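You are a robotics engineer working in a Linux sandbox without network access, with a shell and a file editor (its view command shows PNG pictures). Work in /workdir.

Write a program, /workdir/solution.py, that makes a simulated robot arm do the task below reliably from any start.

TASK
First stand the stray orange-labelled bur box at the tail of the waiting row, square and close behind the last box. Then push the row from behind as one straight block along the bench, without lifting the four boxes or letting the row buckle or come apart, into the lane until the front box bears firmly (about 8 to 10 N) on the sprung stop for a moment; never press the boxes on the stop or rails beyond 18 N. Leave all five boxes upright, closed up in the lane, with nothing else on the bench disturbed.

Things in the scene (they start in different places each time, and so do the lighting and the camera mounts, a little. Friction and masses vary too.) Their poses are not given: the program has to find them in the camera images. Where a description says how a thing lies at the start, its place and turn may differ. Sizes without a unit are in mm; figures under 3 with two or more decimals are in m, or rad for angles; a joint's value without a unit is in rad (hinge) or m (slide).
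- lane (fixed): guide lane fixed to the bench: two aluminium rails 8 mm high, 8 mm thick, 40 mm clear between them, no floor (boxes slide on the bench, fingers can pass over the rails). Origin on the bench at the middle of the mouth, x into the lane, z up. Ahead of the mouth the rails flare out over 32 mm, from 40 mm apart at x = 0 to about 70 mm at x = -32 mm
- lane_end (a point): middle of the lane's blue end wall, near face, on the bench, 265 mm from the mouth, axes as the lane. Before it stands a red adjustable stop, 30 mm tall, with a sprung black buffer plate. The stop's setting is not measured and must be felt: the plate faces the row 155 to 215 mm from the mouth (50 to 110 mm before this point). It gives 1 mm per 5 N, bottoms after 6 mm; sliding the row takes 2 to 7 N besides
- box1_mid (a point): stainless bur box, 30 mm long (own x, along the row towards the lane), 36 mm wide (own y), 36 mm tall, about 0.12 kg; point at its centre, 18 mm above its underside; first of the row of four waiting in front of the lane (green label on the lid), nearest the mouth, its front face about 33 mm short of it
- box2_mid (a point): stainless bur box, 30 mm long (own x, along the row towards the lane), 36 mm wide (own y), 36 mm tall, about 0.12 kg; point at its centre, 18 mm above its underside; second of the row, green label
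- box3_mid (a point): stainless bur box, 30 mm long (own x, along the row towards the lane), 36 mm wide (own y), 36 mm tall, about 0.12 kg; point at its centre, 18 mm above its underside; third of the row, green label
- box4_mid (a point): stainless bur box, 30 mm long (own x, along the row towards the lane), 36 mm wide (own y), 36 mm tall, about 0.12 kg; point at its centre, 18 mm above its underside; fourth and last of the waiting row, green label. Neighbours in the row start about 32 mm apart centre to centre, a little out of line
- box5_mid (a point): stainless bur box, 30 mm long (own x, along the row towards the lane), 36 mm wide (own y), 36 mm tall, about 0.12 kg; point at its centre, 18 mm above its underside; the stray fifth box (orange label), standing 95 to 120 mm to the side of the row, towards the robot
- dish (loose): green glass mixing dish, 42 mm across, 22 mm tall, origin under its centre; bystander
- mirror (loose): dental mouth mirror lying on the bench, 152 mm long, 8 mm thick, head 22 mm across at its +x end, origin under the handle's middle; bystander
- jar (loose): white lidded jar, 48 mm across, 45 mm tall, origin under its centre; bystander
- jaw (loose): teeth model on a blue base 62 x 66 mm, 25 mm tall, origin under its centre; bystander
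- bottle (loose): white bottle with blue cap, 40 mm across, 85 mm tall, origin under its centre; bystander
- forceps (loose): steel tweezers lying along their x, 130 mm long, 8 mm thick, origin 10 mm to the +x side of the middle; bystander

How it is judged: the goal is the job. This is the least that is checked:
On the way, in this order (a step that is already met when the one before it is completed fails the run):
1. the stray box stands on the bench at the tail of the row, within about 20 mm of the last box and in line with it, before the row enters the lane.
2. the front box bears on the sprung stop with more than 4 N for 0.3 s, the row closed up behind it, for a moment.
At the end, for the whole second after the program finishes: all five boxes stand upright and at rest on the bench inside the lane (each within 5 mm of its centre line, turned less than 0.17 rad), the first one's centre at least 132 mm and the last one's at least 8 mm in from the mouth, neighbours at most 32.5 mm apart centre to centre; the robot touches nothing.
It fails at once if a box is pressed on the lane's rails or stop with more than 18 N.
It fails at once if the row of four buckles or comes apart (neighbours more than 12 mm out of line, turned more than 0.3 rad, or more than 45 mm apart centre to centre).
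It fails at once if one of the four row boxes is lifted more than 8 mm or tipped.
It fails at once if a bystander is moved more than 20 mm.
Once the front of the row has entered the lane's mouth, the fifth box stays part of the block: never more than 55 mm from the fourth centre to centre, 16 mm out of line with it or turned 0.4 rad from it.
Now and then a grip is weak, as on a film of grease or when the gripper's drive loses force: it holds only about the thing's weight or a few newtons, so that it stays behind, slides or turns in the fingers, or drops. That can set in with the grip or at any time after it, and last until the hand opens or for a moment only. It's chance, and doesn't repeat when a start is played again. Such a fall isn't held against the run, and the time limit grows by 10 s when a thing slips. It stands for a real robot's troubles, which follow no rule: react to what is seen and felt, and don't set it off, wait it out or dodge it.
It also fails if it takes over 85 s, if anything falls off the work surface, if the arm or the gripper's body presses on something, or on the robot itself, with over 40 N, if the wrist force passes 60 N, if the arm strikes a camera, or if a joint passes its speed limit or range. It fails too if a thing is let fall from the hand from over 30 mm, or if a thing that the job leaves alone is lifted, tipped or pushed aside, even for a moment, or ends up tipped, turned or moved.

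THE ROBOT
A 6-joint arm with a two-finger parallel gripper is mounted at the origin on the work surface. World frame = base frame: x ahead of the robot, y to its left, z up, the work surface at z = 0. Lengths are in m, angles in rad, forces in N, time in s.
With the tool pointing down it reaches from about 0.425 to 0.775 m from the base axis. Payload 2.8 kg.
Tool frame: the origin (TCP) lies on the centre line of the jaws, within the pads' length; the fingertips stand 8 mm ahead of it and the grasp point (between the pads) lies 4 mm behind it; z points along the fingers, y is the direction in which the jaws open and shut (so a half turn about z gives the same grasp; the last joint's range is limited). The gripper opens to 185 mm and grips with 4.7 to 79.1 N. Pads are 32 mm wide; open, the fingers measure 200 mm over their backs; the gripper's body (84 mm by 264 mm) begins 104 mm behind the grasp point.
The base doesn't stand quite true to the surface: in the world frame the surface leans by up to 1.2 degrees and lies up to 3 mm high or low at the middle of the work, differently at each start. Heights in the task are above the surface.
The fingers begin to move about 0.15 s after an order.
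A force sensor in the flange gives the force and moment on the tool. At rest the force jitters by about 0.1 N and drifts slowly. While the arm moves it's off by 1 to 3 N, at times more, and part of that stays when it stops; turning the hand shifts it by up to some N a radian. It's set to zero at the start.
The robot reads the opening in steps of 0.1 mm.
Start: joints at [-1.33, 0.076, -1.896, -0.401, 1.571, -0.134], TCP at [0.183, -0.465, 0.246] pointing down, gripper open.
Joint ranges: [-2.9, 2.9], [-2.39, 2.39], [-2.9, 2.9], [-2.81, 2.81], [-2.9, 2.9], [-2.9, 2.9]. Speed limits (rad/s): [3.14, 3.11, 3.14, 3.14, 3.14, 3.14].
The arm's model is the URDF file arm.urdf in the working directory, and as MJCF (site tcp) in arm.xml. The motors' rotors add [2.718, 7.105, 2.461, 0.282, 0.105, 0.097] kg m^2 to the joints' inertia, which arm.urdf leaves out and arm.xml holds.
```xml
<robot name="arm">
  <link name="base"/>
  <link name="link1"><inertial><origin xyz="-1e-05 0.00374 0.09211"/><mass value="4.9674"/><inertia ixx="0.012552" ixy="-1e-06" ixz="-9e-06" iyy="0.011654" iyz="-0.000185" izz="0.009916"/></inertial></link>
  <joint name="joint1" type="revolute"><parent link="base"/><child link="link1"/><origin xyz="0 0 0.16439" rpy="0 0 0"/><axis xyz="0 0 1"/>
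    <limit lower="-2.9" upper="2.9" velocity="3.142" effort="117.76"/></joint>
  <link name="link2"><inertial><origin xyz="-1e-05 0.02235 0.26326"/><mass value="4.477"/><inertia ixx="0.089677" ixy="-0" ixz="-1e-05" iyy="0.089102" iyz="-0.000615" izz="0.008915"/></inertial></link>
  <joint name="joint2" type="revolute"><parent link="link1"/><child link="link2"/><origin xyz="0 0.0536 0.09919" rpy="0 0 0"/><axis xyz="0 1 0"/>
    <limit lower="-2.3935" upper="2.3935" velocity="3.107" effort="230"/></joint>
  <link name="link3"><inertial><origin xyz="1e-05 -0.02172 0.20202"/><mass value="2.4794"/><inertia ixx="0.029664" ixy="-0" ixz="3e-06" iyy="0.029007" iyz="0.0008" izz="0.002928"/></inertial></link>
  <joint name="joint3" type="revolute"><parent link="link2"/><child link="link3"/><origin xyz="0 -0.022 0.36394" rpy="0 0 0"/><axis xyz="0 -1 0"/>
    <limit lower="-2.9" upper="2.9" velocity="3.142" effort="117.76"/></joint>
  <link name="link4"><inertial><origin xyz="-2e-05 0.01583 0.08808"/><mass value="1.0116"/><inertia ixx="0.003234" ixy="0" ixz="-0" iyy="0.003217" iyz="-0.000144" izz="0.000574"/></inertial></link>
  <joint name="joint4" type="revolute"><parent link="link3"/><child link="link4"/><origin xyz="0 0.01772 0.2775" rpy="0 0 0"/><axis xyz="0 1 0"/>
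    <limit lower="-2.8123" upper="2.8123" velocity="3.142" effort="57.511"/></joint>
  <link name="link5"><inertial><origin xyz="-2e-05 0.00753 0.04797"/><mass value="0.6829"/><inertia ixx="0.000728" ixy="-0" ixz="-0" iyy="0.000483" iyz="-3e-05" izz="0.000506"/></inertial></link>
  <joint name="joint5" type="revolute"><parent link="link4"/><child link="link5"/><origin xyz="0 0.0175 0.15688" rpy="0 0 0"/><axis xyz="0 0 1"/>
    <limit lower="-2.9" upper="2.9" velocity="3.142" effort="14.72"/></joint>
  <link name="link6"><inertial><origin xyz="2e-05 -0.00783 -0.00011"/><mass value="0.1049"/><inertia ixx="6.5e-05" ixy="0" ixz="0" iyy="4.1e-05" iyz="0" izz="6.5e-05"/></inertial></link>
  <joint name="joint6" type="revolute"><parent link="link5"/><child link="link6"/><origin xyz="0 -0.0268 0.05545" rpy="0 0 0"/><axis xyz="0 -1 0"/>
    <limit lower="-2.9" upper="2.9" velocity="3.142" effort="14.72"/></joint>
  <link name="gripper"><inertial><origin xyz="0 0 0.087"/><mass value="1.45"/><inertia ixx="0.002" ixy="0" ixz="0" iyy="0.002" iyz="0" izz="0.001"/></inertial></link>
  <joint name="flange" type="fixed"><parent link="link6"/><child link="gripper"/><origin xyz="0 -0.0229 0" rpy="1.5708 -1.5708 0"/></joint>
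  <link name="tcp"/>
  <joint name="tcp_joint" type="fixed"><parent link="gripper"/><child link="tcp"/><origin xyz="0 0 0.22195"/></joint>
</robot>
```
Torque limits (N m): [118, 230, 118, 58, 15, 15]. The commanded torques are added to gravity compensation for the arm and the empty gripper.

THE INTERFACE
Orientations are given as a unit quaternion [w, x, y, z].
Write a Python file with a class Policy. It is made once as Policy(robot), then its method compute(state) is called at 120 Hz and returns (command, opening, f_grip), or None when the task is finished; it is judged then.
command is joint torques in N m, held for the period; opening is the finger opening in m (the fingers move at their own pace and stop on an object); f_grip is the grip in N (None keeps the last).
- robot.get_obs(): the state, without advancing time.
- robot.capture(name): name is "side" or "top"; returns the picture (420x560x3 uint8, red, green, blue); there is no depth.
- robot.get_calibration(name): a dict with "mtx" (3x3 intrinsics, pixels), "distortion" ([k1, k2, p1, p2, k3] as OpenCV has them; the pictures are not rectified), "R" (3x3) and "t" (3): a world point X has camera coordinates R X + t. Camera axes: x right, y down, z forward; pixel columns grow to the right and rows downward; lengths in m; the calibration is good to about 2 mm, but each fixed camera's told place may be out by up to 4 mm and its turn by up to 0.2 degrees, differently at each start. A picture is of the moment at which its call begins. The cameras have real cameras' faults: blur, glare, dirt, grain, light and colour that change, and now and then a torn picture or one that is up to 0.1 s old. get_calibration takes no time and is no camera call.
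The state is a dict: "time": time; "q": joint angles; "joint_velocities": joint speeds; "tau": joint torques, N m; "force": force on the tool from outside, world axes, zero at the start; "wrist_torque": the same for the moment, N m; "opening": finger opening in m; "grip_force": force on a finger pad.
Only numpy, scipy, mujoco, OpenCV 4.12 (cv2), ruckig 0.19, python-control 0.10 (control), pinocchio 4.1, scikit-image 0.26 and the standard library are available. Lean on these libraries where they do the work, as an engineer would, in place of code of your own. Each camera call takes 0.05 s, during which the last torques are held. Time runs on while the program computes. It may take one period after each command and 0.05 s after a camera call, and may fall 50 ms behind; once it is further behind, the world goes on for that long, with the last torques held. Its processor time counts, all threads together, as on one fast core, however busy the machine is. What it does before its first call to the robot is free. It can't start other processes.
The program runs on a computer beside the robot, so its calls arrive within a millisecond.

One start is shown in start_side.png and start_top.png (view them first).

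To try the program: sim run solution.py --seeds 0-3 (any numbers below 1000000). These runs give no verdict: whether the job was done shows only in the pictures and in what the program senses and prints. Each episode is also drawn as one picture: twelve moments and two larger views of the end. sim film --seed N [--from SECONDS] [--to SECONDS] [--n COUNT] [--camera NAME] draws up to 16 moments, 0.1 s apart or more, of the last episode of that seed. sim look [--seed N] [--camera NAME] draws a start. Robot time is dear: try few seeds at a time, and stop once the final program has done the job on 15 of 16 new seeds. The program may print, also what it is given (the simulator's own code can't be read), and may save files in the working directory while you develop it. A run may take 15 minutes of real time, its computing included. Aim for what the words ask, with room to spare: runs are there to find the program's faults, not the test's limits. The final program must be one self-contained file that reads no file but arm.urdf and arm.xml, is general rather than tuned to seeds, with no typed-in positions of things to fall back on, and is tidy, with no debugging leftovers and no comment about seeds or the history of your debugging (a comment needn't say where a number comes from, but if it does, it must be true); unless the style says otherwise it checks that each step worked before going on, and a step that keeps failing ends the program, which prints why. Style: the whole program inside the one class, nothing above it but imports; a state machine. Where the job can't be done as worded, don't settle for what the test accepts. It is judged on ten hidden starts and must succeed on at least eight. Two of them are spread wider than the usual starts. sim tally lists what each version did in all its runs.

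```bash
cd /workdir; ls -la; cat arm.xml; sim --help; nproc
```

View /workdir/start_side.png

View /workdir/start_top.png

```text
total 672
drwxr-xr-x  3 agent agent   4096 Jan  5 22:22 .
drwxr-xr-x 23 root  root    4096 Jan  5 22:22 ..
-rw-r--r--  1 agent agent   3038 Jan  1  1970 arm.urdf
-rw-r--r--  1 agent agent   2077 Jan  1  1970 arm.xml
drwxr-xr-x  2 agent agent   4096 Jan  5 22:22 pics
-rw-r--r--  1 agent agent 310267 Jan  1  1970 start_side.png
-rw-r--r--  1 agent agent 352429 Jan  1  1970 start_top.png
<mujoco model="arm">
  <compiler angle="radian" eulerseq="XYZ"/>
  <worldbody>
    <body name="link1" pos="0 0 0.16439" euler="0 0 0">
      <joint name="joint1" axis="0 0 1" range="-2.9 2.9" armature="2.72"/>
      <inertial pos="-1e-05 0.00374 0.09211" mass="4.9674" fullinertia="0.012552 0.011654 0.009916 -1e-06 -9e-06 -0.000185"/>
      <body name="link2" pos="0 0.0536 0.09919" euler="0 0 0">
        <joint name="joint2" axis="0 1 0" range="-2.3935 2.3935" armature="7.1"/>
        <inertial pos="-1e-05 0.02235 0.26326" mass="4.477" fullinertia="0.089677 0.089102 0.008915 -0 -1e-05 -0.000615"/>
        <body name="link3" pos="0 -0.022 0.36394" euler="0 0 0">
          <joint name="joint3" axis="0 -1 0" range="-2.9 2.9" armature="2.46"/>
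          <inertial pos="1e-05 -0.02172 0.20202" mass="2.4794" fullinertia="0.029664 0.029007 0.002928 -0 3e-06 0.0008"/>
          <body name="link4" pos="0 0.01772 0.2775" euler="0 0 0">
            <joint name="joint4" axis="0 1 0" range="-2.8123 2.8123" armature="0.282"/>
            <inertial pos="-2e-05 0.01583 0.08808" mass="1.0116" fullinertia="0.003234 0.003217 0.000574 0 -0 -0.000144"/>
            <body name="link5" pos="0 0.0175 0.15688" euler="0 0 0">
              <joint name="joint5" axis="0 0 1" range="-2.9 2.9" armature="0.105"/>
              <inertial pos="-2e-05 0.00753 0.04797" mass="0.6829" fullinertia="0.000728 0.000483 0.000506 -0 -0 -3e-05"/>
              <body name="link6" pos="0 -0.0268 0.05545" euler="0 0 0">
                <joint name="joint6" axis="0 -1 0" range="-2.9 2.9" armature="0.0966"/>
                <inertial pos="2e-05 -0.00783 -0.00011" mass="0.1049" fullinertia="6.5e-05 4.1e-05 6.5e-05 0 0 0"/>
                <body name="gripper" pos="0 -0.0229 0" euler="1.5708 -1.5708 0">
                  <inertial pos="0 0 0.087" mass="1.45" diaginertia="0.002 0.002 0.001"/>
                  <site name="tcp" pos="0 0 0.22195"/>
                </body>
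              </body>
            </body>
          </body>
        </body>
      </body>
    </body>
  </worldbody>
</mujoco>usage: sim [-h] {run,look,film,tally} ...

positional arguments:
  {run,look,film,tally}

options:
  -h, --help            show this help message and exit
4
```

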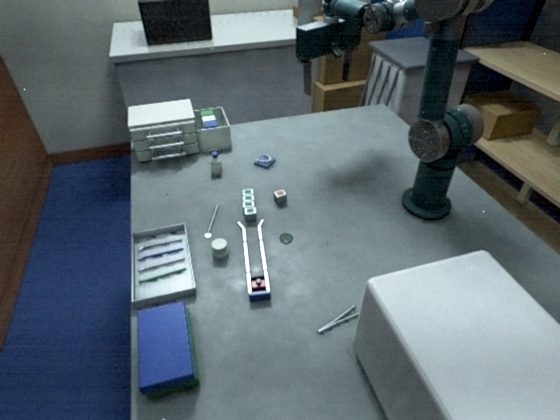

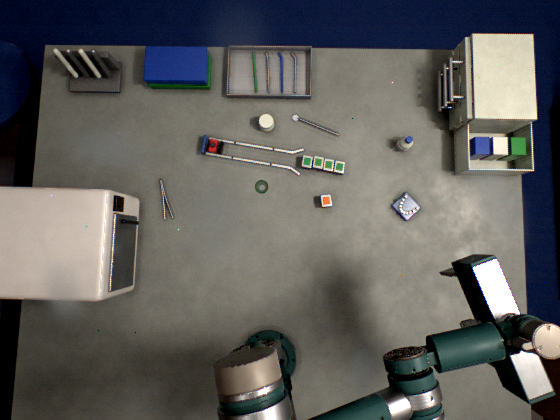

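```bash
cd /workdir; for c in run look film tally; do sim $c --help; done; ls pics; python -c "
import cv2
a=cv2.imread('start_top.png')[105:225,185:365];b=cv2.imread('start_side.png')[175:310,190:320]
cv2.imwrite('z1.png',cv2.resize(a,None,fx=7,fy=7,interpolation=cv2.INTER_CUBIC));cv2.imwrite('z2.png',cv2.resize(b,None,fx=7,fy=7,interpolation=cv2.INTER_CUBIC))"
```

View /workdir/z1.png

View /workdir/z2.png

```text
usage: sim run [-h] [--seeds SEEDS] [--film] program

positional arguments:
  program

options:
  -h, --help     show this help message and exit
  --seeds SEEDS
  --film
usage: sim look [-h] [--seed SEED] [--camera CAMERA]

options:
  -h, --help       show this help message and exit
  --seed SEED
  --camera CAMERA
usage: sim film [-h] [--seed SEED] [--from START] [--to STOP] [--n N]
                [--camera CAMERA]

options:
  -h, --help       show this help message and exit
  --seed SEED
  --from START
  --to STOP
  --n N
  --camera CAMERA
usage: sim tally [-h] [program]

positional arguments:
  program

options:
  -h, --help  show this help message and exit
```

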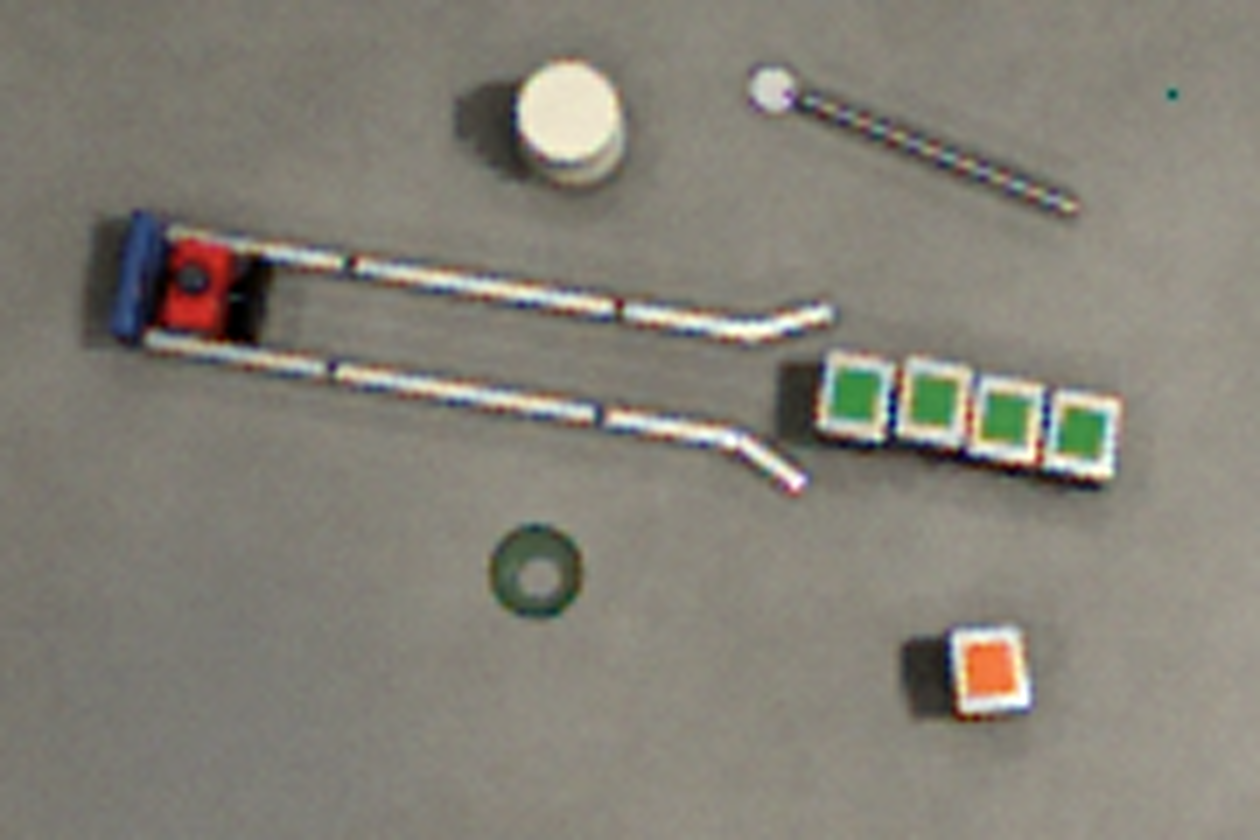

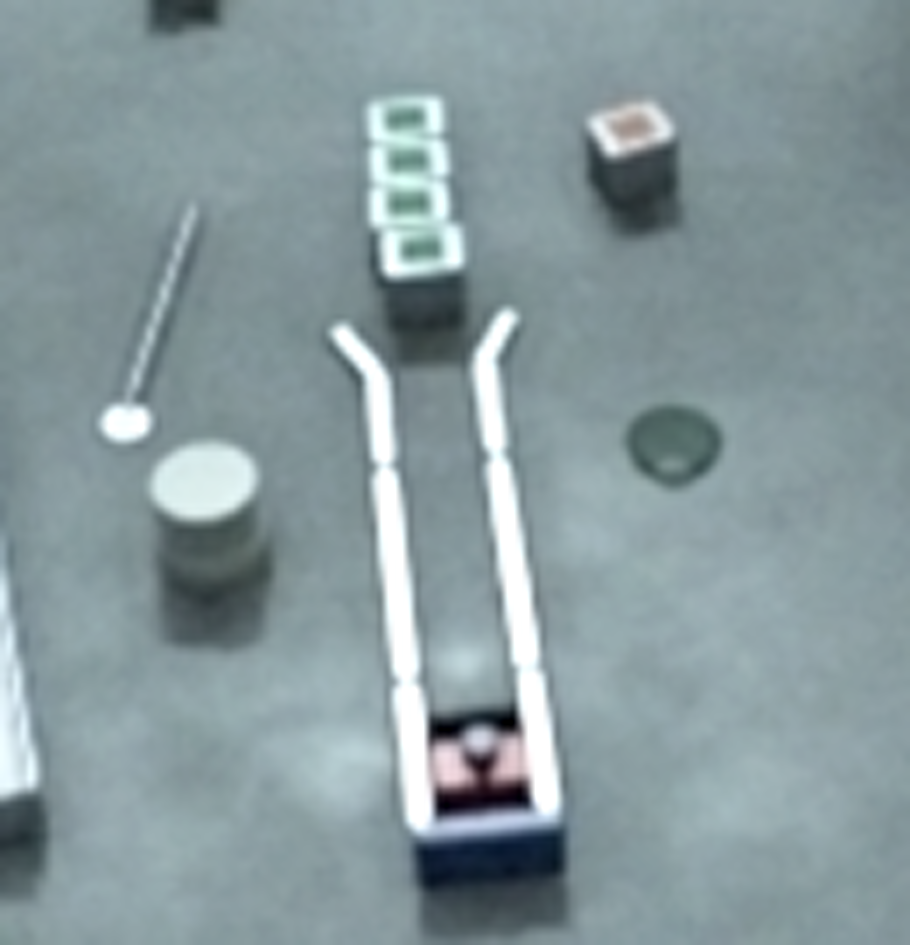

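```bash
cd /workdir; for s in 0 1 2 3 4 5 6 7 8 9 10 11; do sim look --seed $s --camera top; done; sim look --seed 0; ls pics
```

```text
picture: /workdir/pics/look_1.png
picture: /workdir/pics/look_2.png
picture: /workdir/pics/look_3.png
picture: /workdir/pics/look_4.png
picture: /workdir/pics/look_5.png
picture: /workdir/pics/look_6.png
picture: /workdir/pics/look_7.png
picture: /workdir/pics/look_8.png
picture: /workdir/pics/look_9.png
picture: /workdir/pics/look_10.png
picture: /workdir/pics/look_11.png
picture: /workdir/pics/look_12.png
picture: /workdir/pics/look_13.png
look_1.png
look_10.png
look_11.png
look_12.png
look_13.png
look_2.png
look_3.png
look_4.png
look_5.png
look_6.png
look_7.png
look_8.png
look_9.png
```

```bash
cd /workdir; python -c "
import cv2,numpy as np
I=[cv2.imread(f'pics/look_{i}.png') for i in range(1,14)];print([i.shape for i in I])
cv2.imwrite('z1.png',np.vstack([np.hstack(I[r*3:r*3+3]) for r in range(4)]))"
```

View /workdir/z1.png

```text
[(420, 560, 3), (420, 560, 3), (420, 560, 3), (420, 560, 3), (420, 560, 3), (420, 560, 3), (420, 560, 3), (420, 560, 3), (420, 560, 3), (420, 560, 3), (420, 560, 3), (420, 560, 3), (420, 560, 3)]
```

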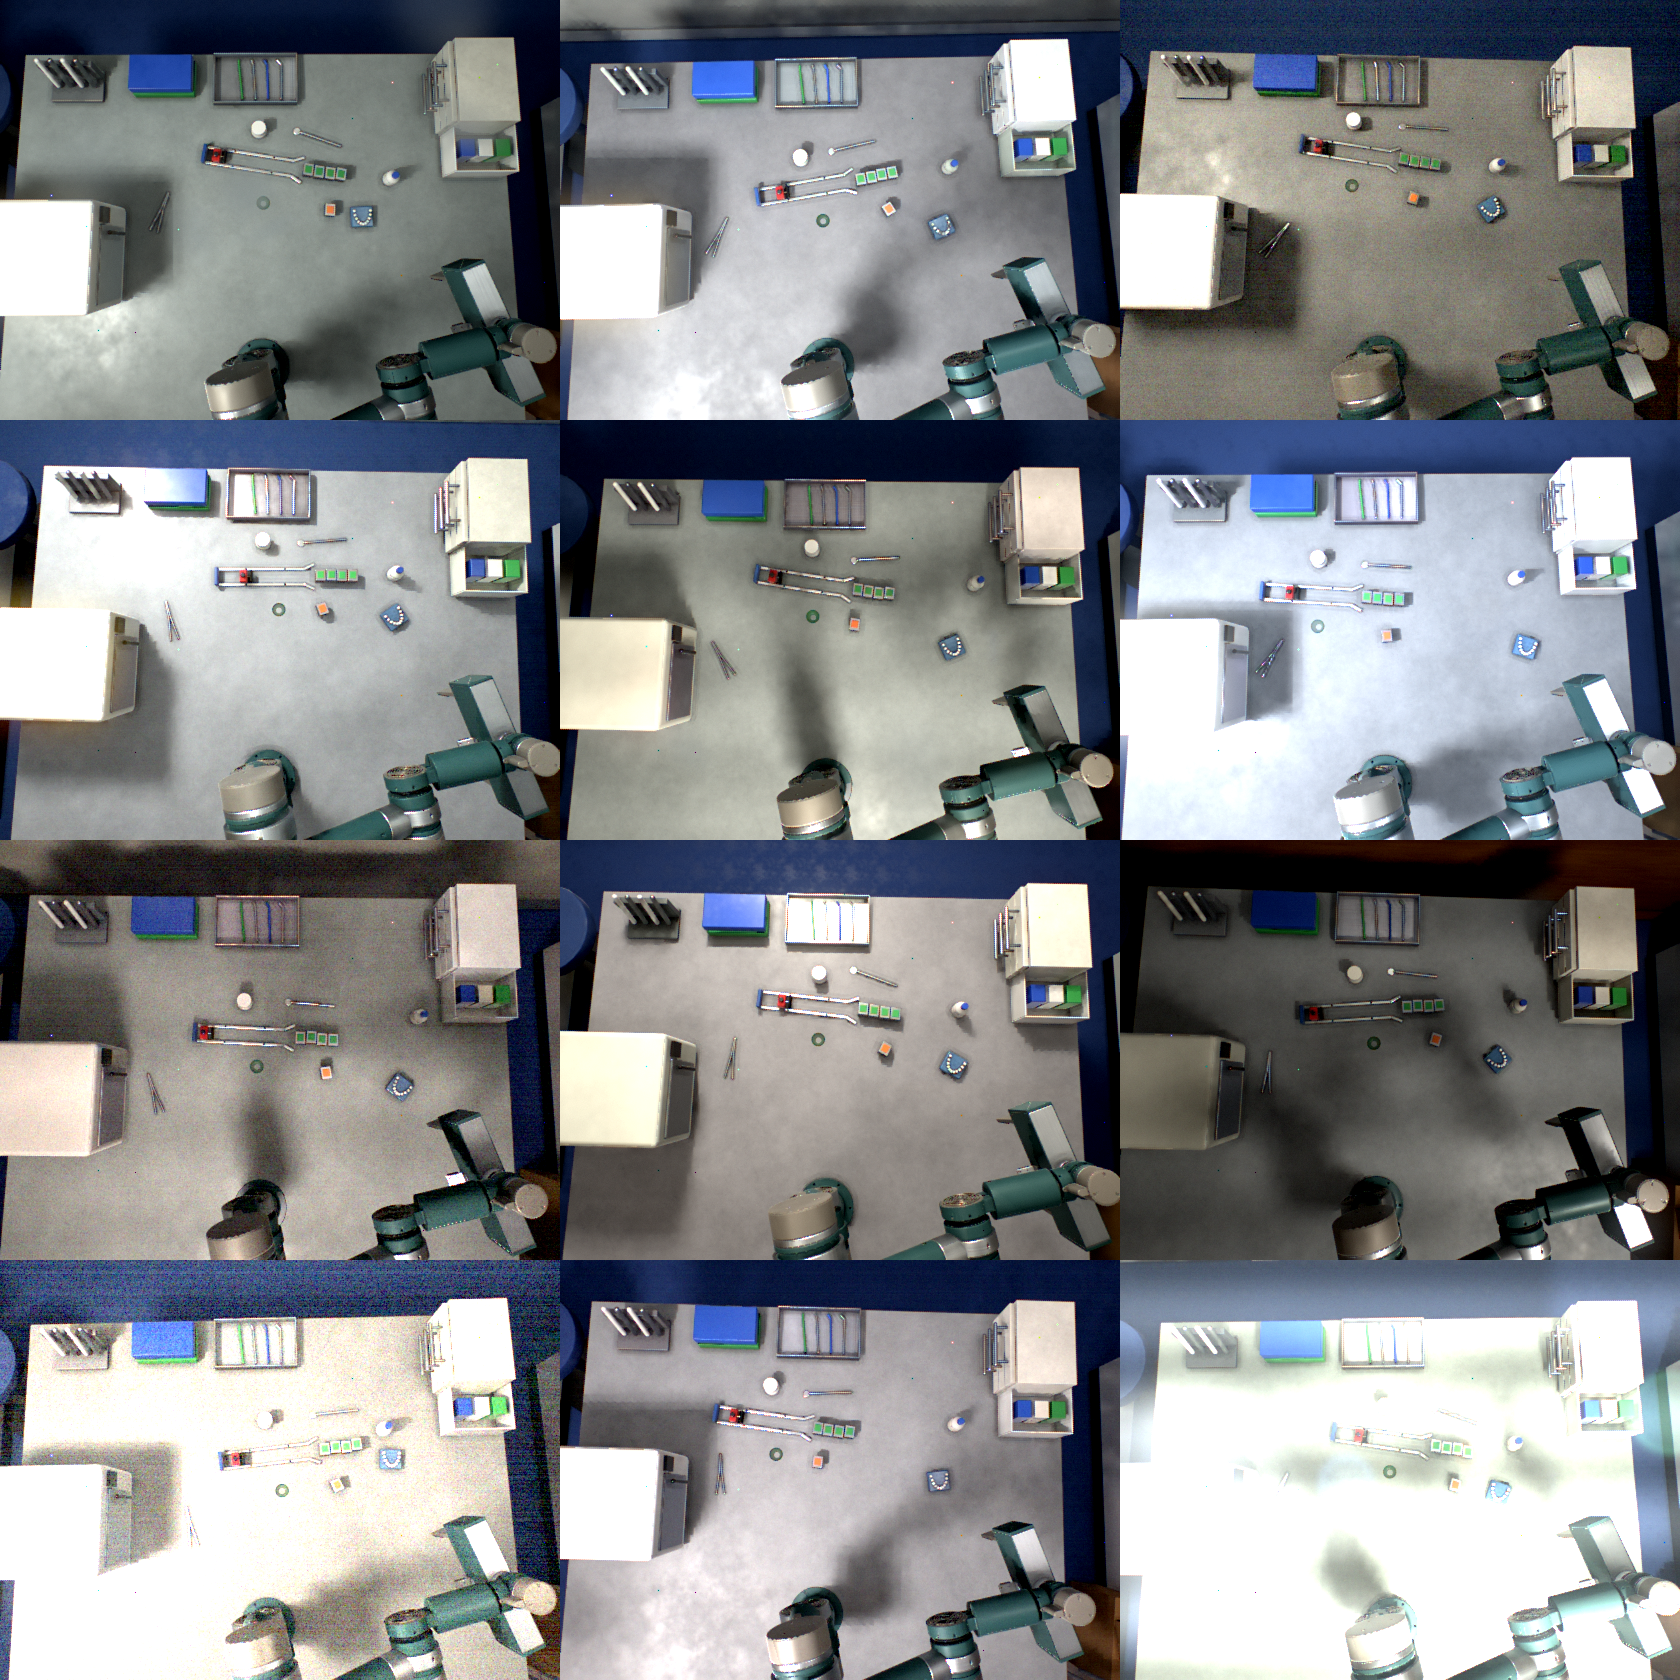

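```bash
cd /workdir; mkdir -p data; cat > grab.py <<'E'
import numpy as np, pickle, time
class Policy:
    def __init__(s, robot):
        d={'cal':{n:robot.get_calibration(n) for n in('top','side')},'top':[],'side':[]}
        d['o0']=robot.get_obs()
        for i in range(7):
            for n in('top','side'): d[n].append(robot.capture(n))
        d['o1']=robot.get_obs()
        pickle.dump(d,open(f'data/g_{time.time():.2f}.pkl','wb'))
        print(np.round(np.array(d['o1']['q'])-d['o0']['q'],5), d['o1']['time'])
    def compute(s,st): return None
E
time sim run grab.py --seeds 0-15; ls data; python -c "
import pickle,glob,numpy as np
d=pickle.load(open(sorted(glob.glob('data/*'))[0],'rb'));print(d['cal'],d['o0'],d['o1'])
for c in d['cal'].values(): print(-np.array(c['R']).T@c['t'])"
```

```text
seed 0: ran (2.0 s)
  peaks (forces smoothed over 0.04 s; joint_speed as a share of its limit): {'wrist_N': 0.05, 'joint_speed': 0.0}
  printed:
    [ 0.e+00 -0.e+00 -2.e-05  2.e-05 -1.e-05  2.e-05] 0.7
seed 1: ran (2.0 s)
  peaks (forces smoothed over 0.04 s; joint_speed as a share of its limit): {'wrist_N': 0.05, 'joint_speed': 0.0}
  printed:
    [ 0.e+00 -0.e+00 -1.e-05  1.e-05 -1.e-05 -1.e-05] 0.7
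seed 2: ran (2.0 s)
  peaks (forces smoothed over 0.04 s; joint_speed as a share of its limit): {'wrist_N': 0.05, 'joint_speed': 0.0}
  printed:
    [-3.e-05  0.e+00 -1.e-05  1.e-05  1.e-05 -2.e-05] 0.7
seed 3: ran (2.0 s)
  peaks (forces smoothed over 0.04 s; joint_speed as a share of its limit): {'wrist_N': 0.05, 'joint_speed': 0.0}
  printed:
    [-1.e-05  0.e+00  2.e-05  1.e-05 -1.e-05 -1.e-05] 0.7
seed 4: ran (2.0 s)
  peaks (forces smoothed over 0.04 s; joint_speed as a share of its limit): {'wrist_N': 0.05, 'joint_speed': 0.0}
  printed:
    [-1.e-05 -0.e+00 -0.e+00 -2.e-05 -1.e-05  2.e-05] 0.7
seed 5: ran (2.0 s)
  peaks (forces smoothed over 0.04 s; joint_speed as a share of its limit): {'wrist_N': 0.06, 'joint_speed': 0.0}
  printed:
    [-1.e-05  0.e+00  0.e+00  2.e-05  0.e+00  1.e-05] 0.7
seed 6: ran (2.0 s)
  peaks (forces smoothed over 0.04 s; joint_speed as a share of its limit): {'wrist_N': 0.06, 'joint_speed': 0.0}
  printed:
    [ 1.e-05  0.e+00  0.e+00  1.e-05  2.e-05 -0.e+00] 0.7
seed 7: ran (2.0 s)
  peaks (forces smoothed over 0.04 s; joint_speed as a share of its limit): {'wrist_N': 0.05, 'joint_speed': 0.0}
  printed:
    [ 2.e-05 -2.e-05 -0.e+00  2.e-05 -1.e-05  2.e-05] 0.7
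seed 8: ran (2.0 s)
  peaks (forces smoothed over 0.04 s; joint_speed as a share of its limit): {'wrist_N': 0.05, 'joint_speed': 0.0}
  printed:
    [-1.e-05  0.e+00  2.e-05  0.e+00 -3.e-05 -1.e-05] 0.7
seed 9: ran (2.0 s)
  peaks (forces smoothed over 0.04 s; joint_speed as a share of its limit): {'wrist_N': 0.05, 'joint_speed': 0.0}
  printed:
    [-1.e-05  1.e-05 -1.e-05 -1.e-05  0.e+00 -0.e+00] 0.7
seed 10: ran (2.0 s)
  peaks (forces smoothed over 0.04 s; joint_speed as a share of its limit): {'wrist_N': 0.05, 'joint_speed': 0.0}
  printed:
    [-1.e-05 -1.e-05 -2.e-05 -2.e-05 -2.e-05  1.e-05] 0.7
seed 11: ran (2.0 s)
  peaks (forces smoothed over 0.04 s; joint_speed as a share of its limit): {'wrist_N': 0.05, 'joint_speed': 0.0}
  printed:
    [-1.e-05 -0.e+00  1.e-05  2.e-05 -1.e-05 -1.e-05] 0.7
seed 12: ran (2.0 s)
  peaks (forces smoothed over 0.04 s; joint_speed as a share of its limit): {'wrist_N': 0.04, 'joint_speed': 0.0}
  printed:
    [-0.e+00 -1.e-05 -1.e-05 -0.e+00 -1.e-05  0.e+00] 0.7
seed 13: ran (2.0 s)
  peaks (forces smoothed over 0.04 s; joint_speed as a share of its limit): {'wrist_N': 0.05, 'joint_speed': 0.0}
  printed:
    [-1.e-05 -0.e+00 -1.e-05 -1.e-05 -0.e+00 -0.e+00] 0.7
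seed 14: ran (2.0 s)
  peaks (forces smoothed over 0.04 s; joint_speed as a share of its limit): {'wrist_N': 0.06, 'joint_speed': 0.0}
  printed:
    [-0.e+00 -2.e-05  2.e-05  0.e+00 -4.e-05  0.e+00] 0.7
seed 15: ran (2.0 s)
  peaks (forces smoothed over 0.04 s; joint_speed as a share of its limit): {'wrist_N': 0.05, 'joint_speed': 0.0}
  printed:
    [-0.e+00 -1.e-05 -0.e+00 -1.e-05 -1.e-05  0.e+00] 0.7
16 run
g_1799187877.88.pkl
g_1799187878.11.pkl
g_1799187878.14.pkl
g_1799187878.39.pkl
g_1799187884.45.pkl
g_1799187884.75.pkl
g_1799187885.12.pkl
g_1799187891.15.pkl
g_1799187891.39.pkl
g_1799187891.91.pkl
g_1799187892.21.pkl
g_1799187898.52.pkl
g_1799187898.91.pkl
g_1799187899.37.pkl
g_1799187899.54.pkl
{'top': {'mtx': array([[428.39125,   0.     , 276.79625],
       [  0.     , 428.39125, 189.97875],
       [  0.     ,   0.     ,   1.     ]]), 'distortion': array([0., 0., 0., 0., 0.]), 'R': array([[ 0.02341008, -0.99964542, -0.01268843],
       [-0.99091356, -0.02152038, -0.1327674 ],
       [ 0.13244727,  0.01568123, -0.991066  ]]), 't': array([-0.0295447 ,  0.49072369,  1.25640003])}, 'side': {'mtx': array([[383.55333333,   0.        , 279.5       ],
       [  0.        , 383.55333333, 209.5       ],
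       [  0.        ,   0.        ,   1.        ]]), 'distortion': array([-0.05,  0.06,  0.  ,  0.  ,  0.  ]), 'R': array([[-0.97173746,  0.23579561, -0.01125808],
       [ 0.15773775,  0.61309357, -0.77410275],
       [-0.17562778, -0.75400046, -0.63295986]]), 't': array([ 0.493433  , -0.00301402,  1.2367384 ])}} {'time': 0.0, 'q': array([-1.32997843,  0.07674621, -1.89645089, -0.40049748,  1.57082676,
       -0.13400003]), 'joint_velocities': array([-0.00060742,  0.00066024,  0.00012259,  0.00070506, -0.00025445,
       -0.0006782 ]), 'tau': array([-4.22956571e-01, -2.05346576e+01,  1.80638445e+01, -5.38512766e+00,
       -3.59570914e-02, -1.07367121e-03]), 'force': array([0., 0., 0.]), 'wrist_torque': array([-0.00659674,  0.00103323,  0.00502886]), 'grip_force': 0.0, 'opening': 0.18458} {'time': 0.7, 'q': array([-1.32998876,  0.07674651, -1.89643473, -0.40049092,  1.57081638,
       -0.13401085]), 'joint_velocities': array([-2.64681920e-04,  1.67663501e-04,  1.11641841e-04,  1.22494457e-03,
       -7.20000766e-05, -6.70899544e-04]), 'tau': array([-4.17220570e-01, -2.05790999e+01,  1.81538444e+01, -5.47644324e+00,
       -3.60529622e-02, -5.25557197e-03]), 'force': array([-0.06029534, -0.19595681,  0.21659508]), 'wrist_torque': array([-0.00605042, -0.01579718, -0.00346429]), 'grip_force': 0.0, 'opening': 0.18458}
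[ 0.32054966 -0.03867556  1.30995259]
[0.69716837 0.81799987 0.78602771]

real	0m28.549s
user	0m0.029s
sys	0m0.005s
```

```bash
cd /workdir; cat > rect.py <<'E'
import pickle,glob,numpy as np,cv2
D=[pickle.load(open(f,'rb')) for f in sorted(glob.glob('data/g_*'))]
def proj(c,P):
    return cv2.projectPoints(P.reshape(-1,3),cv2.Rodrigues(c['R'])[0],c['t'],c['mtx'],c['distortion'])[0].reshape(P.shape[:-1]+(2,)).astype('f4')
if __name__=='__main__':
  for n in('top','side'):
    T=[]
    for i,d in enumerate(D):
        im=np.median(d[n],0).astype('u1')
        X,Y=np.meshgrid(np.arange(.74,.42,-.001),np.arange(.33,-.42,-.001),indexing='ij')
        uv=proj(d['cal'][n],np.dstack([X,Y,0*X+.036]))
        t=cv2.remap(im,uv,None,cv2.INTER_CUBIC)[...,::-1].copy();cv2.putText(t,str(i),(5,25),0,.8,(0,0,255),2);T.append(t)
    cv2.imwrite(f'r_{n}.png',np.vstack([np.hstack(T[r*3:r*3+3]) for r in range(5)]))
E
python rect.py
```

View /workdir/r_top.png

View /workdir/r_side.png

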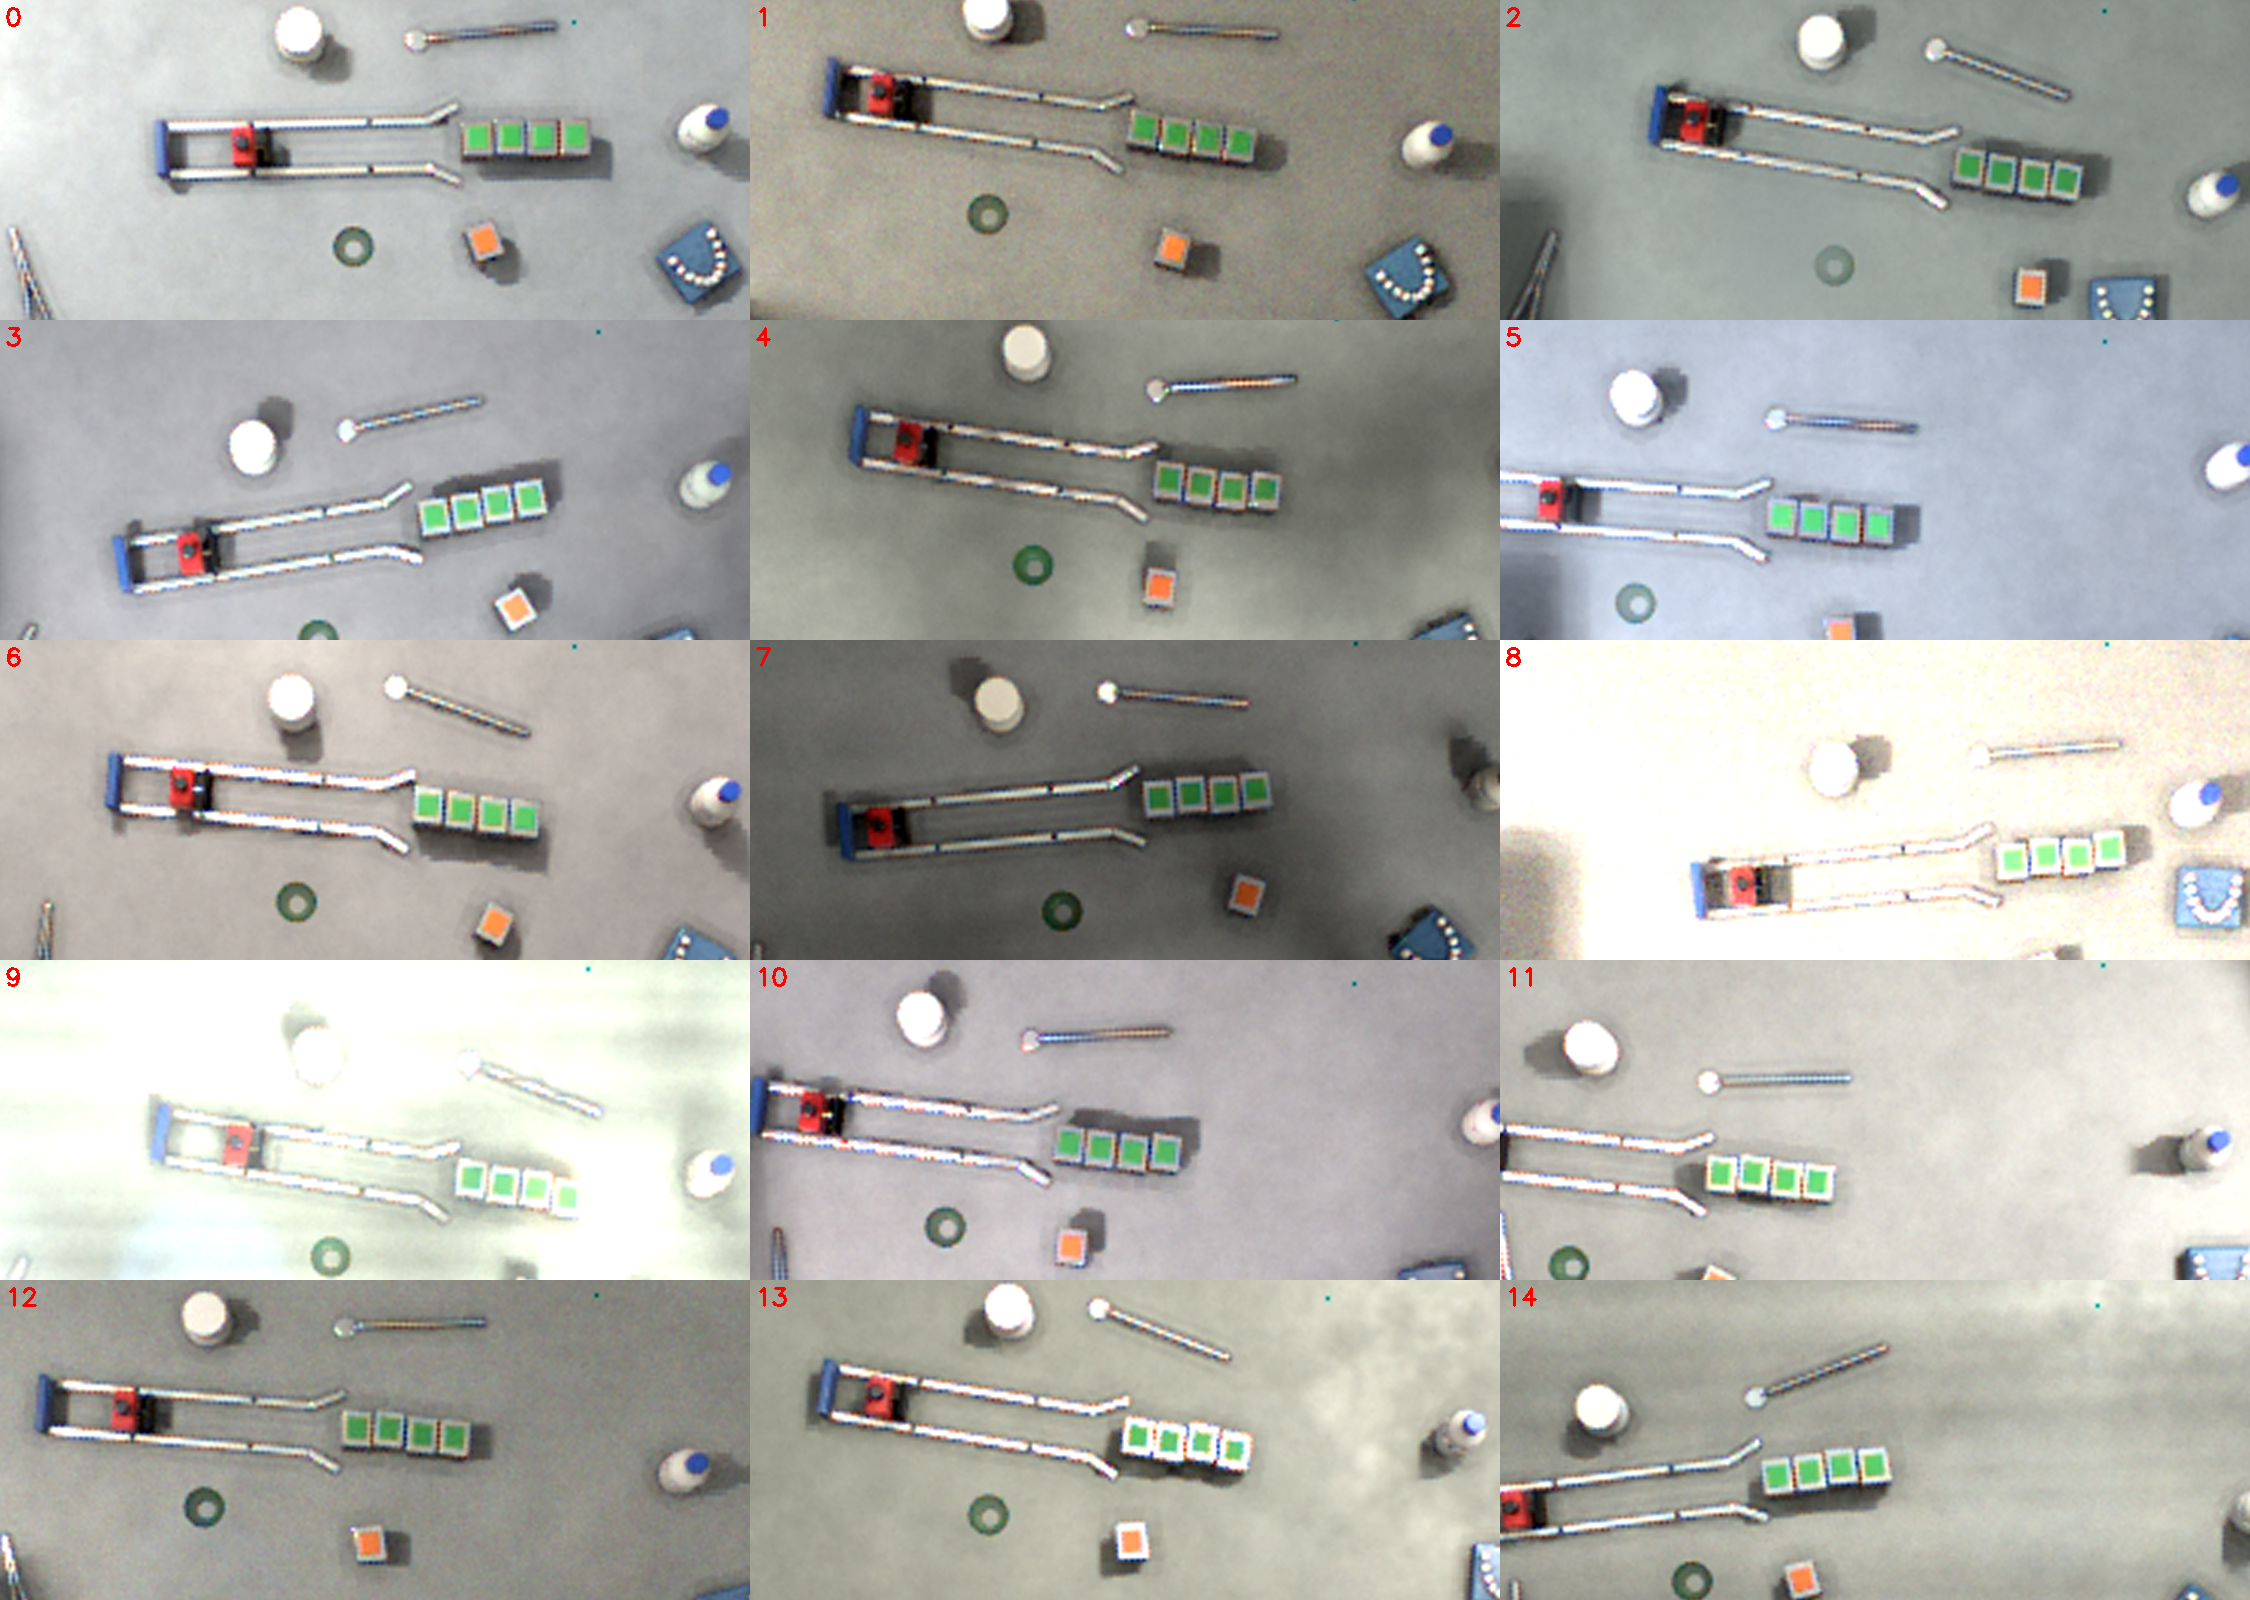

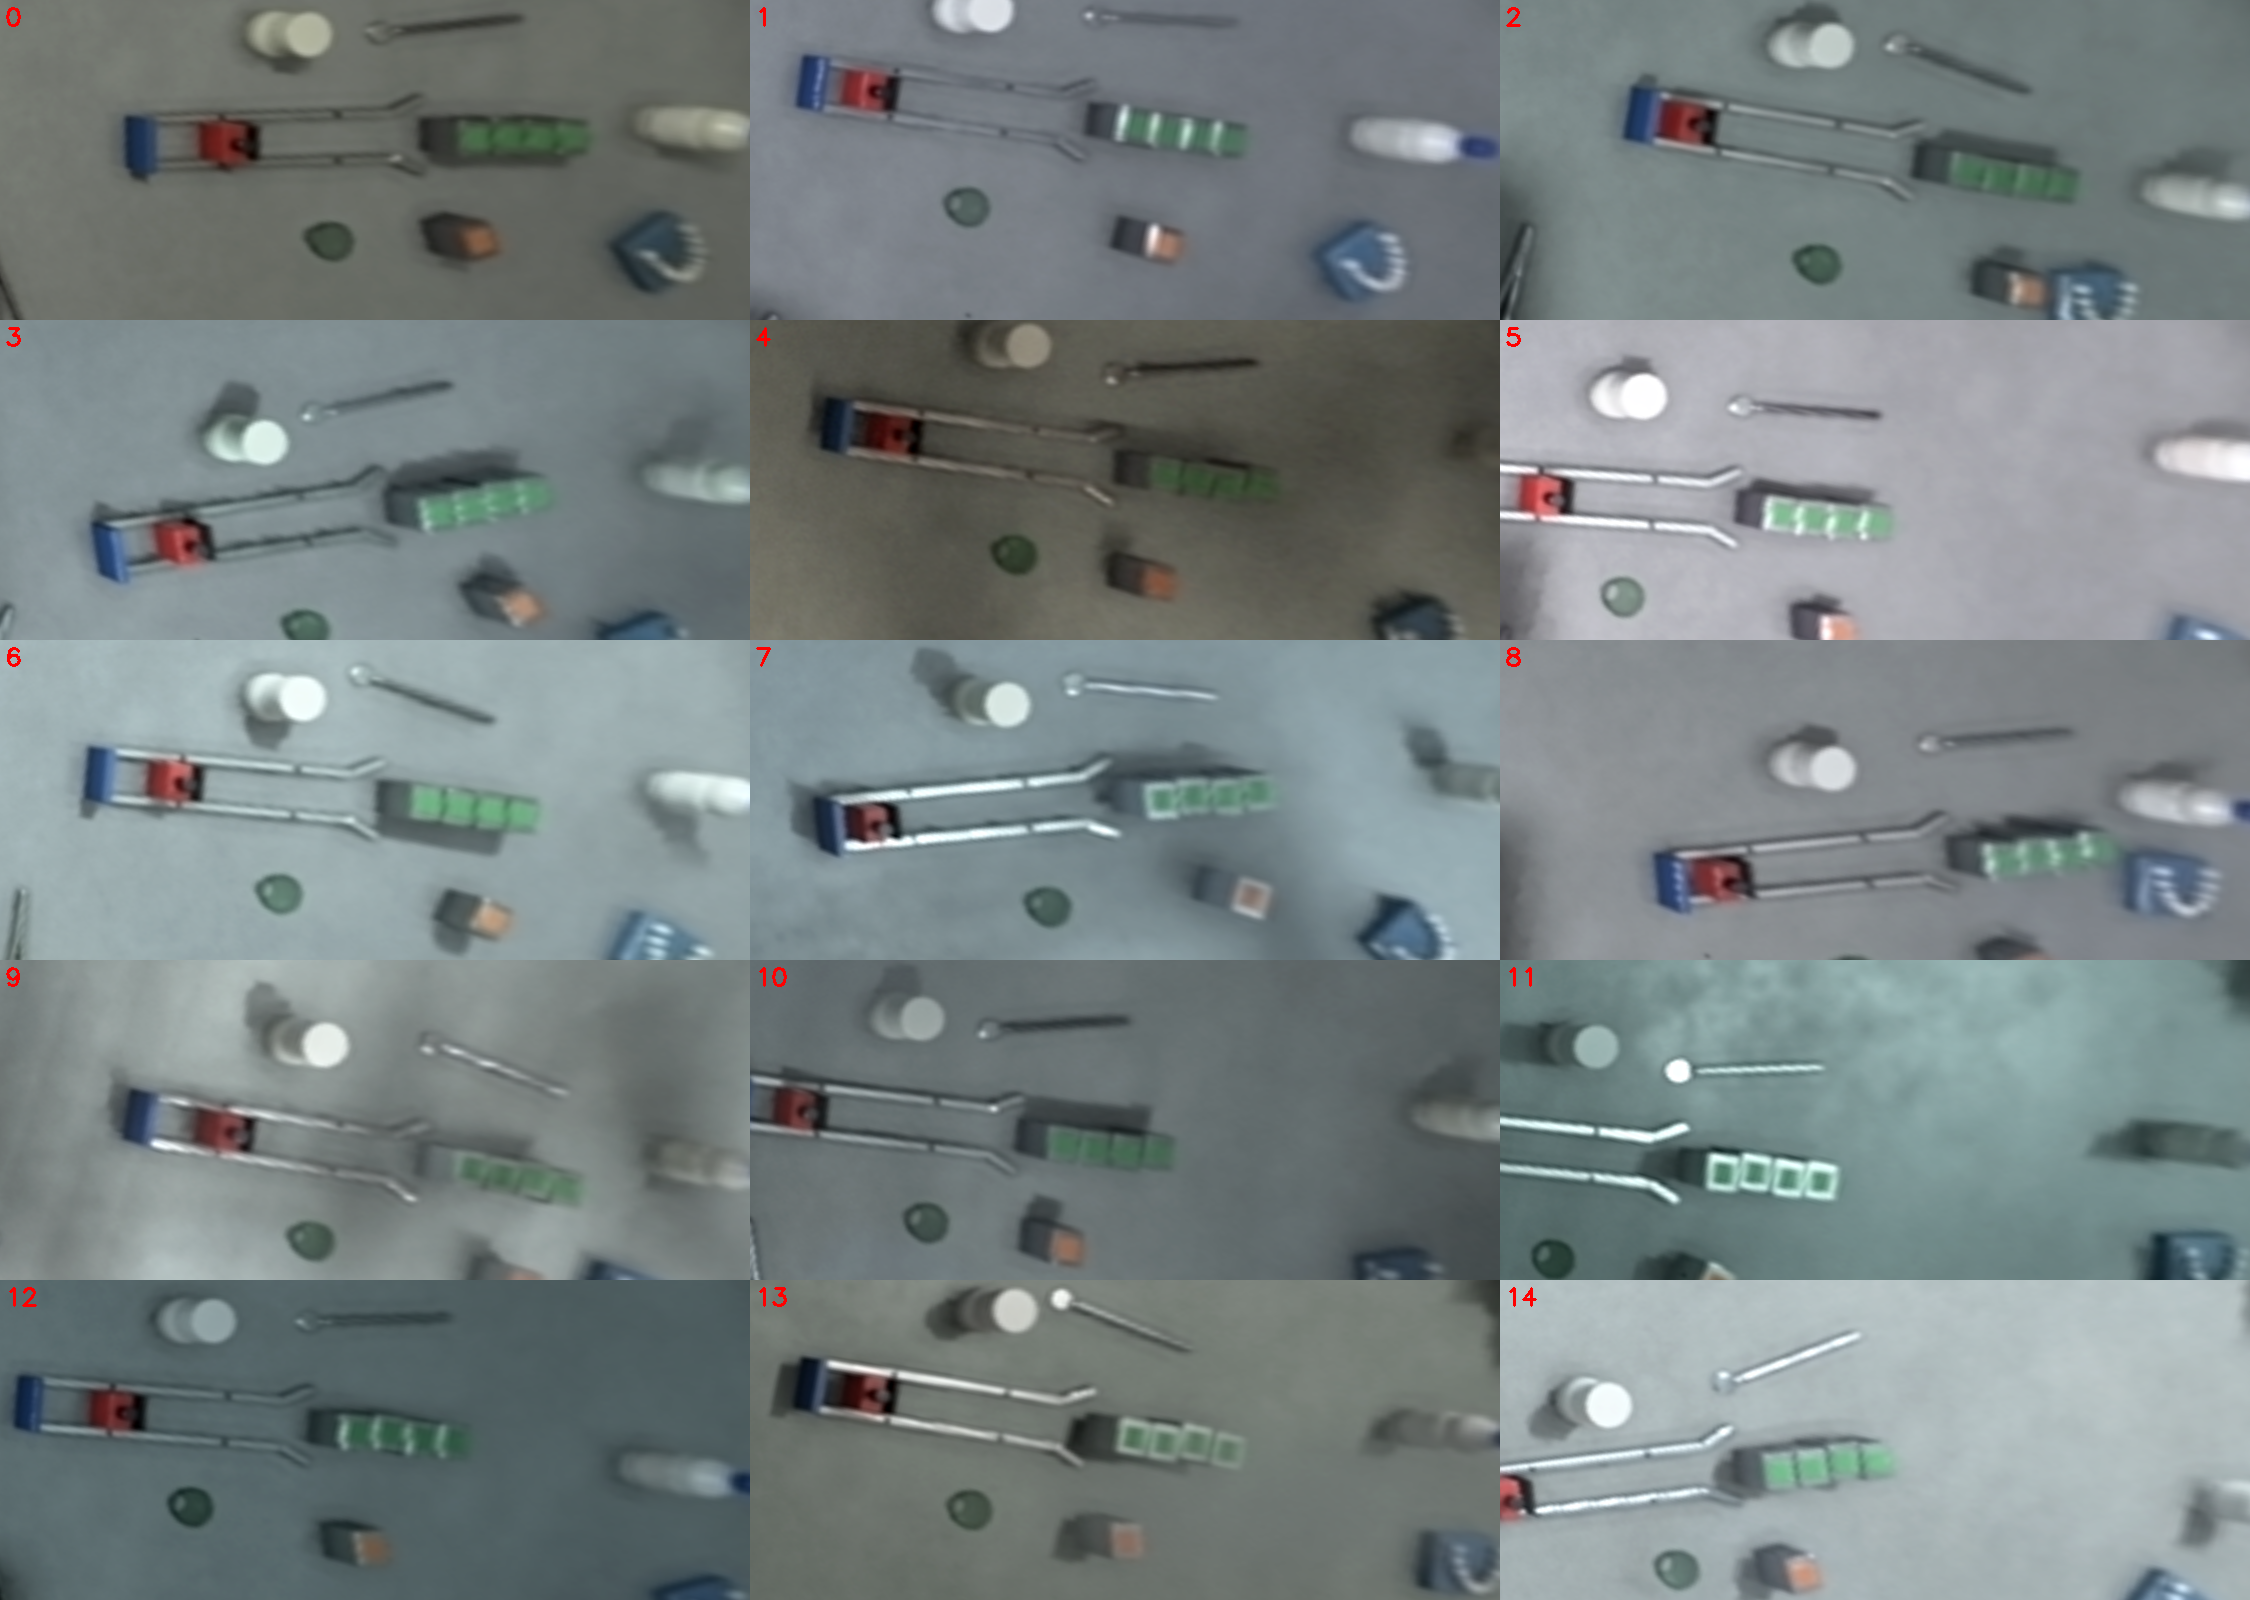

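```bash
cd /workdir; cat > probe.py <<'E'
import numpy as np, pickle, mujoco
from scipy.spatial.transform import Rotation as Ro
class Policy:
    def __init__(s, robot):
        s.m=mujoco.MjModel.from_xml_path('arm.xml');s.m.opt.gravity[:]=0;s.d=mujoco.MjData(s.m)
        s.r=robot;o=robot.get_obs();s.q=o['q'].copy();s.v=np.zeros(6);s.I=np.zeros(6)
        p,R,J=s.fk(s.q);print(p,R);s.ref=np.r_[p,np.arctan2(R[1,0],R[0,0])]
        s.open=.07;s.g=s.run();s.log=[];s.im=[];s.w=35
    def fk(s,q):
        s.d.qpos[:]=q;mujoco.mj_kinematics(s.m,s.d);mujoco.mj_comPos(s.m,s.d);J=np.zeros((6,6));mujoco.mj_jacSite(s.m,s.d,J[:3],J[3:],0)
        return s.d.site_xpos[0].copy(),s.d.site_xmat[0].reshape(3,3).copy(),J
    def mv(s,g,T,stop=None):
        a=s.ref.copy();n=int(T*120)
        for i in range(1,n+1):
            u=i/n;s.ref=a+(np.array(g)-a)*(u if stop else u**3*(10-15*u+6*u*u));yield
            if stop and stop():break
        for i in range(40):yield
    def run(s):
        y=np.pi/2*np.sign(s.ref[3])
        yield from s.mv([.48,-.1,.2,y],1.6)
        yield from s.mv([.62,.42,.36,y],2)
        s.im.append(s.r.capture('side'));s.open=0
        yield from s.mv([.62,.42,.36,y],.7)
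        s.im.append(s.r.capture('side'))
        yield from s.mv([.62,.42,.36,y+1.45],1.2)
        s.im.append(s.r.capture('side'));s.w=50
        yield from s.mv([.44,.1,.15,y+1.57],1.5)
        yield from s.mv([.44,.13,.15,y+1.57],2,lambda:False)
        yield from s.mv([.44,.13,.025,y+1.57],1)
        f=s.st['force'][2]
        yield from s.mv([.44,.13,-.005,y+1.57],2.5,lambda:s.st['force'][2]-f>4)
        yield from s.mv([.44,.13,.1,y+1.57],.7)
    def compute(s,st):
        s.st=st
        try: next(s.g)
        except StopIteration:
            pickle.dump((np.array(s.log),s.im),open('data/probe.pkl','wb'));return None
        c,n=np.cos(s.ref[3]),np.sin(s.ref[3]);Rd=np.array([[c,n,0],[n,-c,0],[0,0,-1]])
        q=s.q.copy()
        for i in range(2):
            p,R,J=s.fk(q);q+=np.linalg.solve(J,np.r_[s.ref[:3]-p,Ro.from_matrix(Rd@R.T).as_rotvec()])
        v=(q-s.q)*120*(len(s.log)>0);a=np.clip((v-s.v)*120,-10,10);s.q=q;s.v=v
        s.d.qpos[:]=st['q'];s.d.qvel[:]=v;mujoco.mj_forward(s.m,s.d);M=np.zeros((6,6));mujoco.mj_fullM(s.m,M,s.d.qM)
        e=q-st['q'];s.I+=M@e*s.w**2*6/120
        tau=M@(a+s.w**2*e+1.5*s.w*(v-st['joint_velocities']))+s.I+s.d.qfrc_bias
        s.log.append(np.r_[st['time'],s.ref[:3],s.d.site_xpos[0],st['force'],st['opening'],st['grip_force'],tau,st['joint_velocities'],M@a+s.d.qfrc_bias,st['q']])
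        return tau,s.open,20
E
python -c "
import mujoco;print(mujoco.__version__,mujoco.mj_fullM.__doc__)"; sim run probe.py --seeds 0
```

```text
3.10.0 mj_fullM(m: mujoco._structs.MjModel, d: mujoco._structs.MjData, dst: typing.Annotated[numpy.typing.NDArray[numpy.float64], "[m, n]", "flags.writeable", "flags.c_contiguous"]) -> None

Convert sparse inertia matrix into full (i.e. dense) matrix.

seed 0: stopped at 0.00 s: the program stopped with an error, or used up its computing time (0.0 s)
  peaks (forces smoothed over 0.04 s; joint_speed as a share of its limit): {'wrist_N': 0.0, 'joint_speed': 0.0}
  printed:
    Traceback (most recent call last):
      File "/workdir/probe.py", line 43, in compute
        s.d.qpos[:]=st['q'];s.d.qvel[:]=v;mujoco.mj_forward(s.m,s.d);M=np.zeros((6,6));mujoco.mj_fullM(s.m,M,s.d.qM)
                                                                                       ~~~~~~~~~~~~~~~^^^^^^^^^^^^^^
    TypeError: mj_fullM(): incompatible function arguments. The following argument types are supported:
        1. (m: mujoco._structs.MjModel, d: mujoco._structs.MjData, dst: typing.Annotated[numpy.typing.NDArray[numpy.float64], "[m, n]", "flags.writeable", "flags.c_contiguous"]) -> None
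    
    Invoked with: <mujoco._structs.MjModel object at 0x7f08bf920db0>, array([[0., 0., 0., 0., 0., 0.],
           [0., 0., 0., 0., 0., 0.],
           [0., 0., 0., 0., 0., 0.],
           [0., 0., 0., 0., 0., 0.],
           [0., 0., 0., 0., 0., 0.],
           [0., 0., 0., 0., 0., 0.]]), array([ 3.60883240e+00,  8.66784226e+00, -1.38677729e-01,  3.30861409e+00,
           -6.29139645e-01, -3.82478088e-02,  4.21871638e-01, -3.04032575e-01,
            2.47870601e-01,  1.32128373e-02,  1.34831512e-01,  2.36814551e-06,
           -5.34115347e-06,  5.65782675e-06,  9.74326875e-02,  9.76410013e-02,
            4.14674668e-07, -7.96010935e-08,  1.87437689e-07,  1.74239009e-07,
           -1.03523019e-03])
    [ 0.18295192 -0.46483885  0.24573195] [[ 3.66094446e-01 -9.30577597e-01 -4.38291947e-04]
     [-9.30575850e-01 -3.66094617e-01  1.82205028e-03]
     [-1.85601549e-03 -2.59178587e-04 -9.99998244e-01]]
1 run
```

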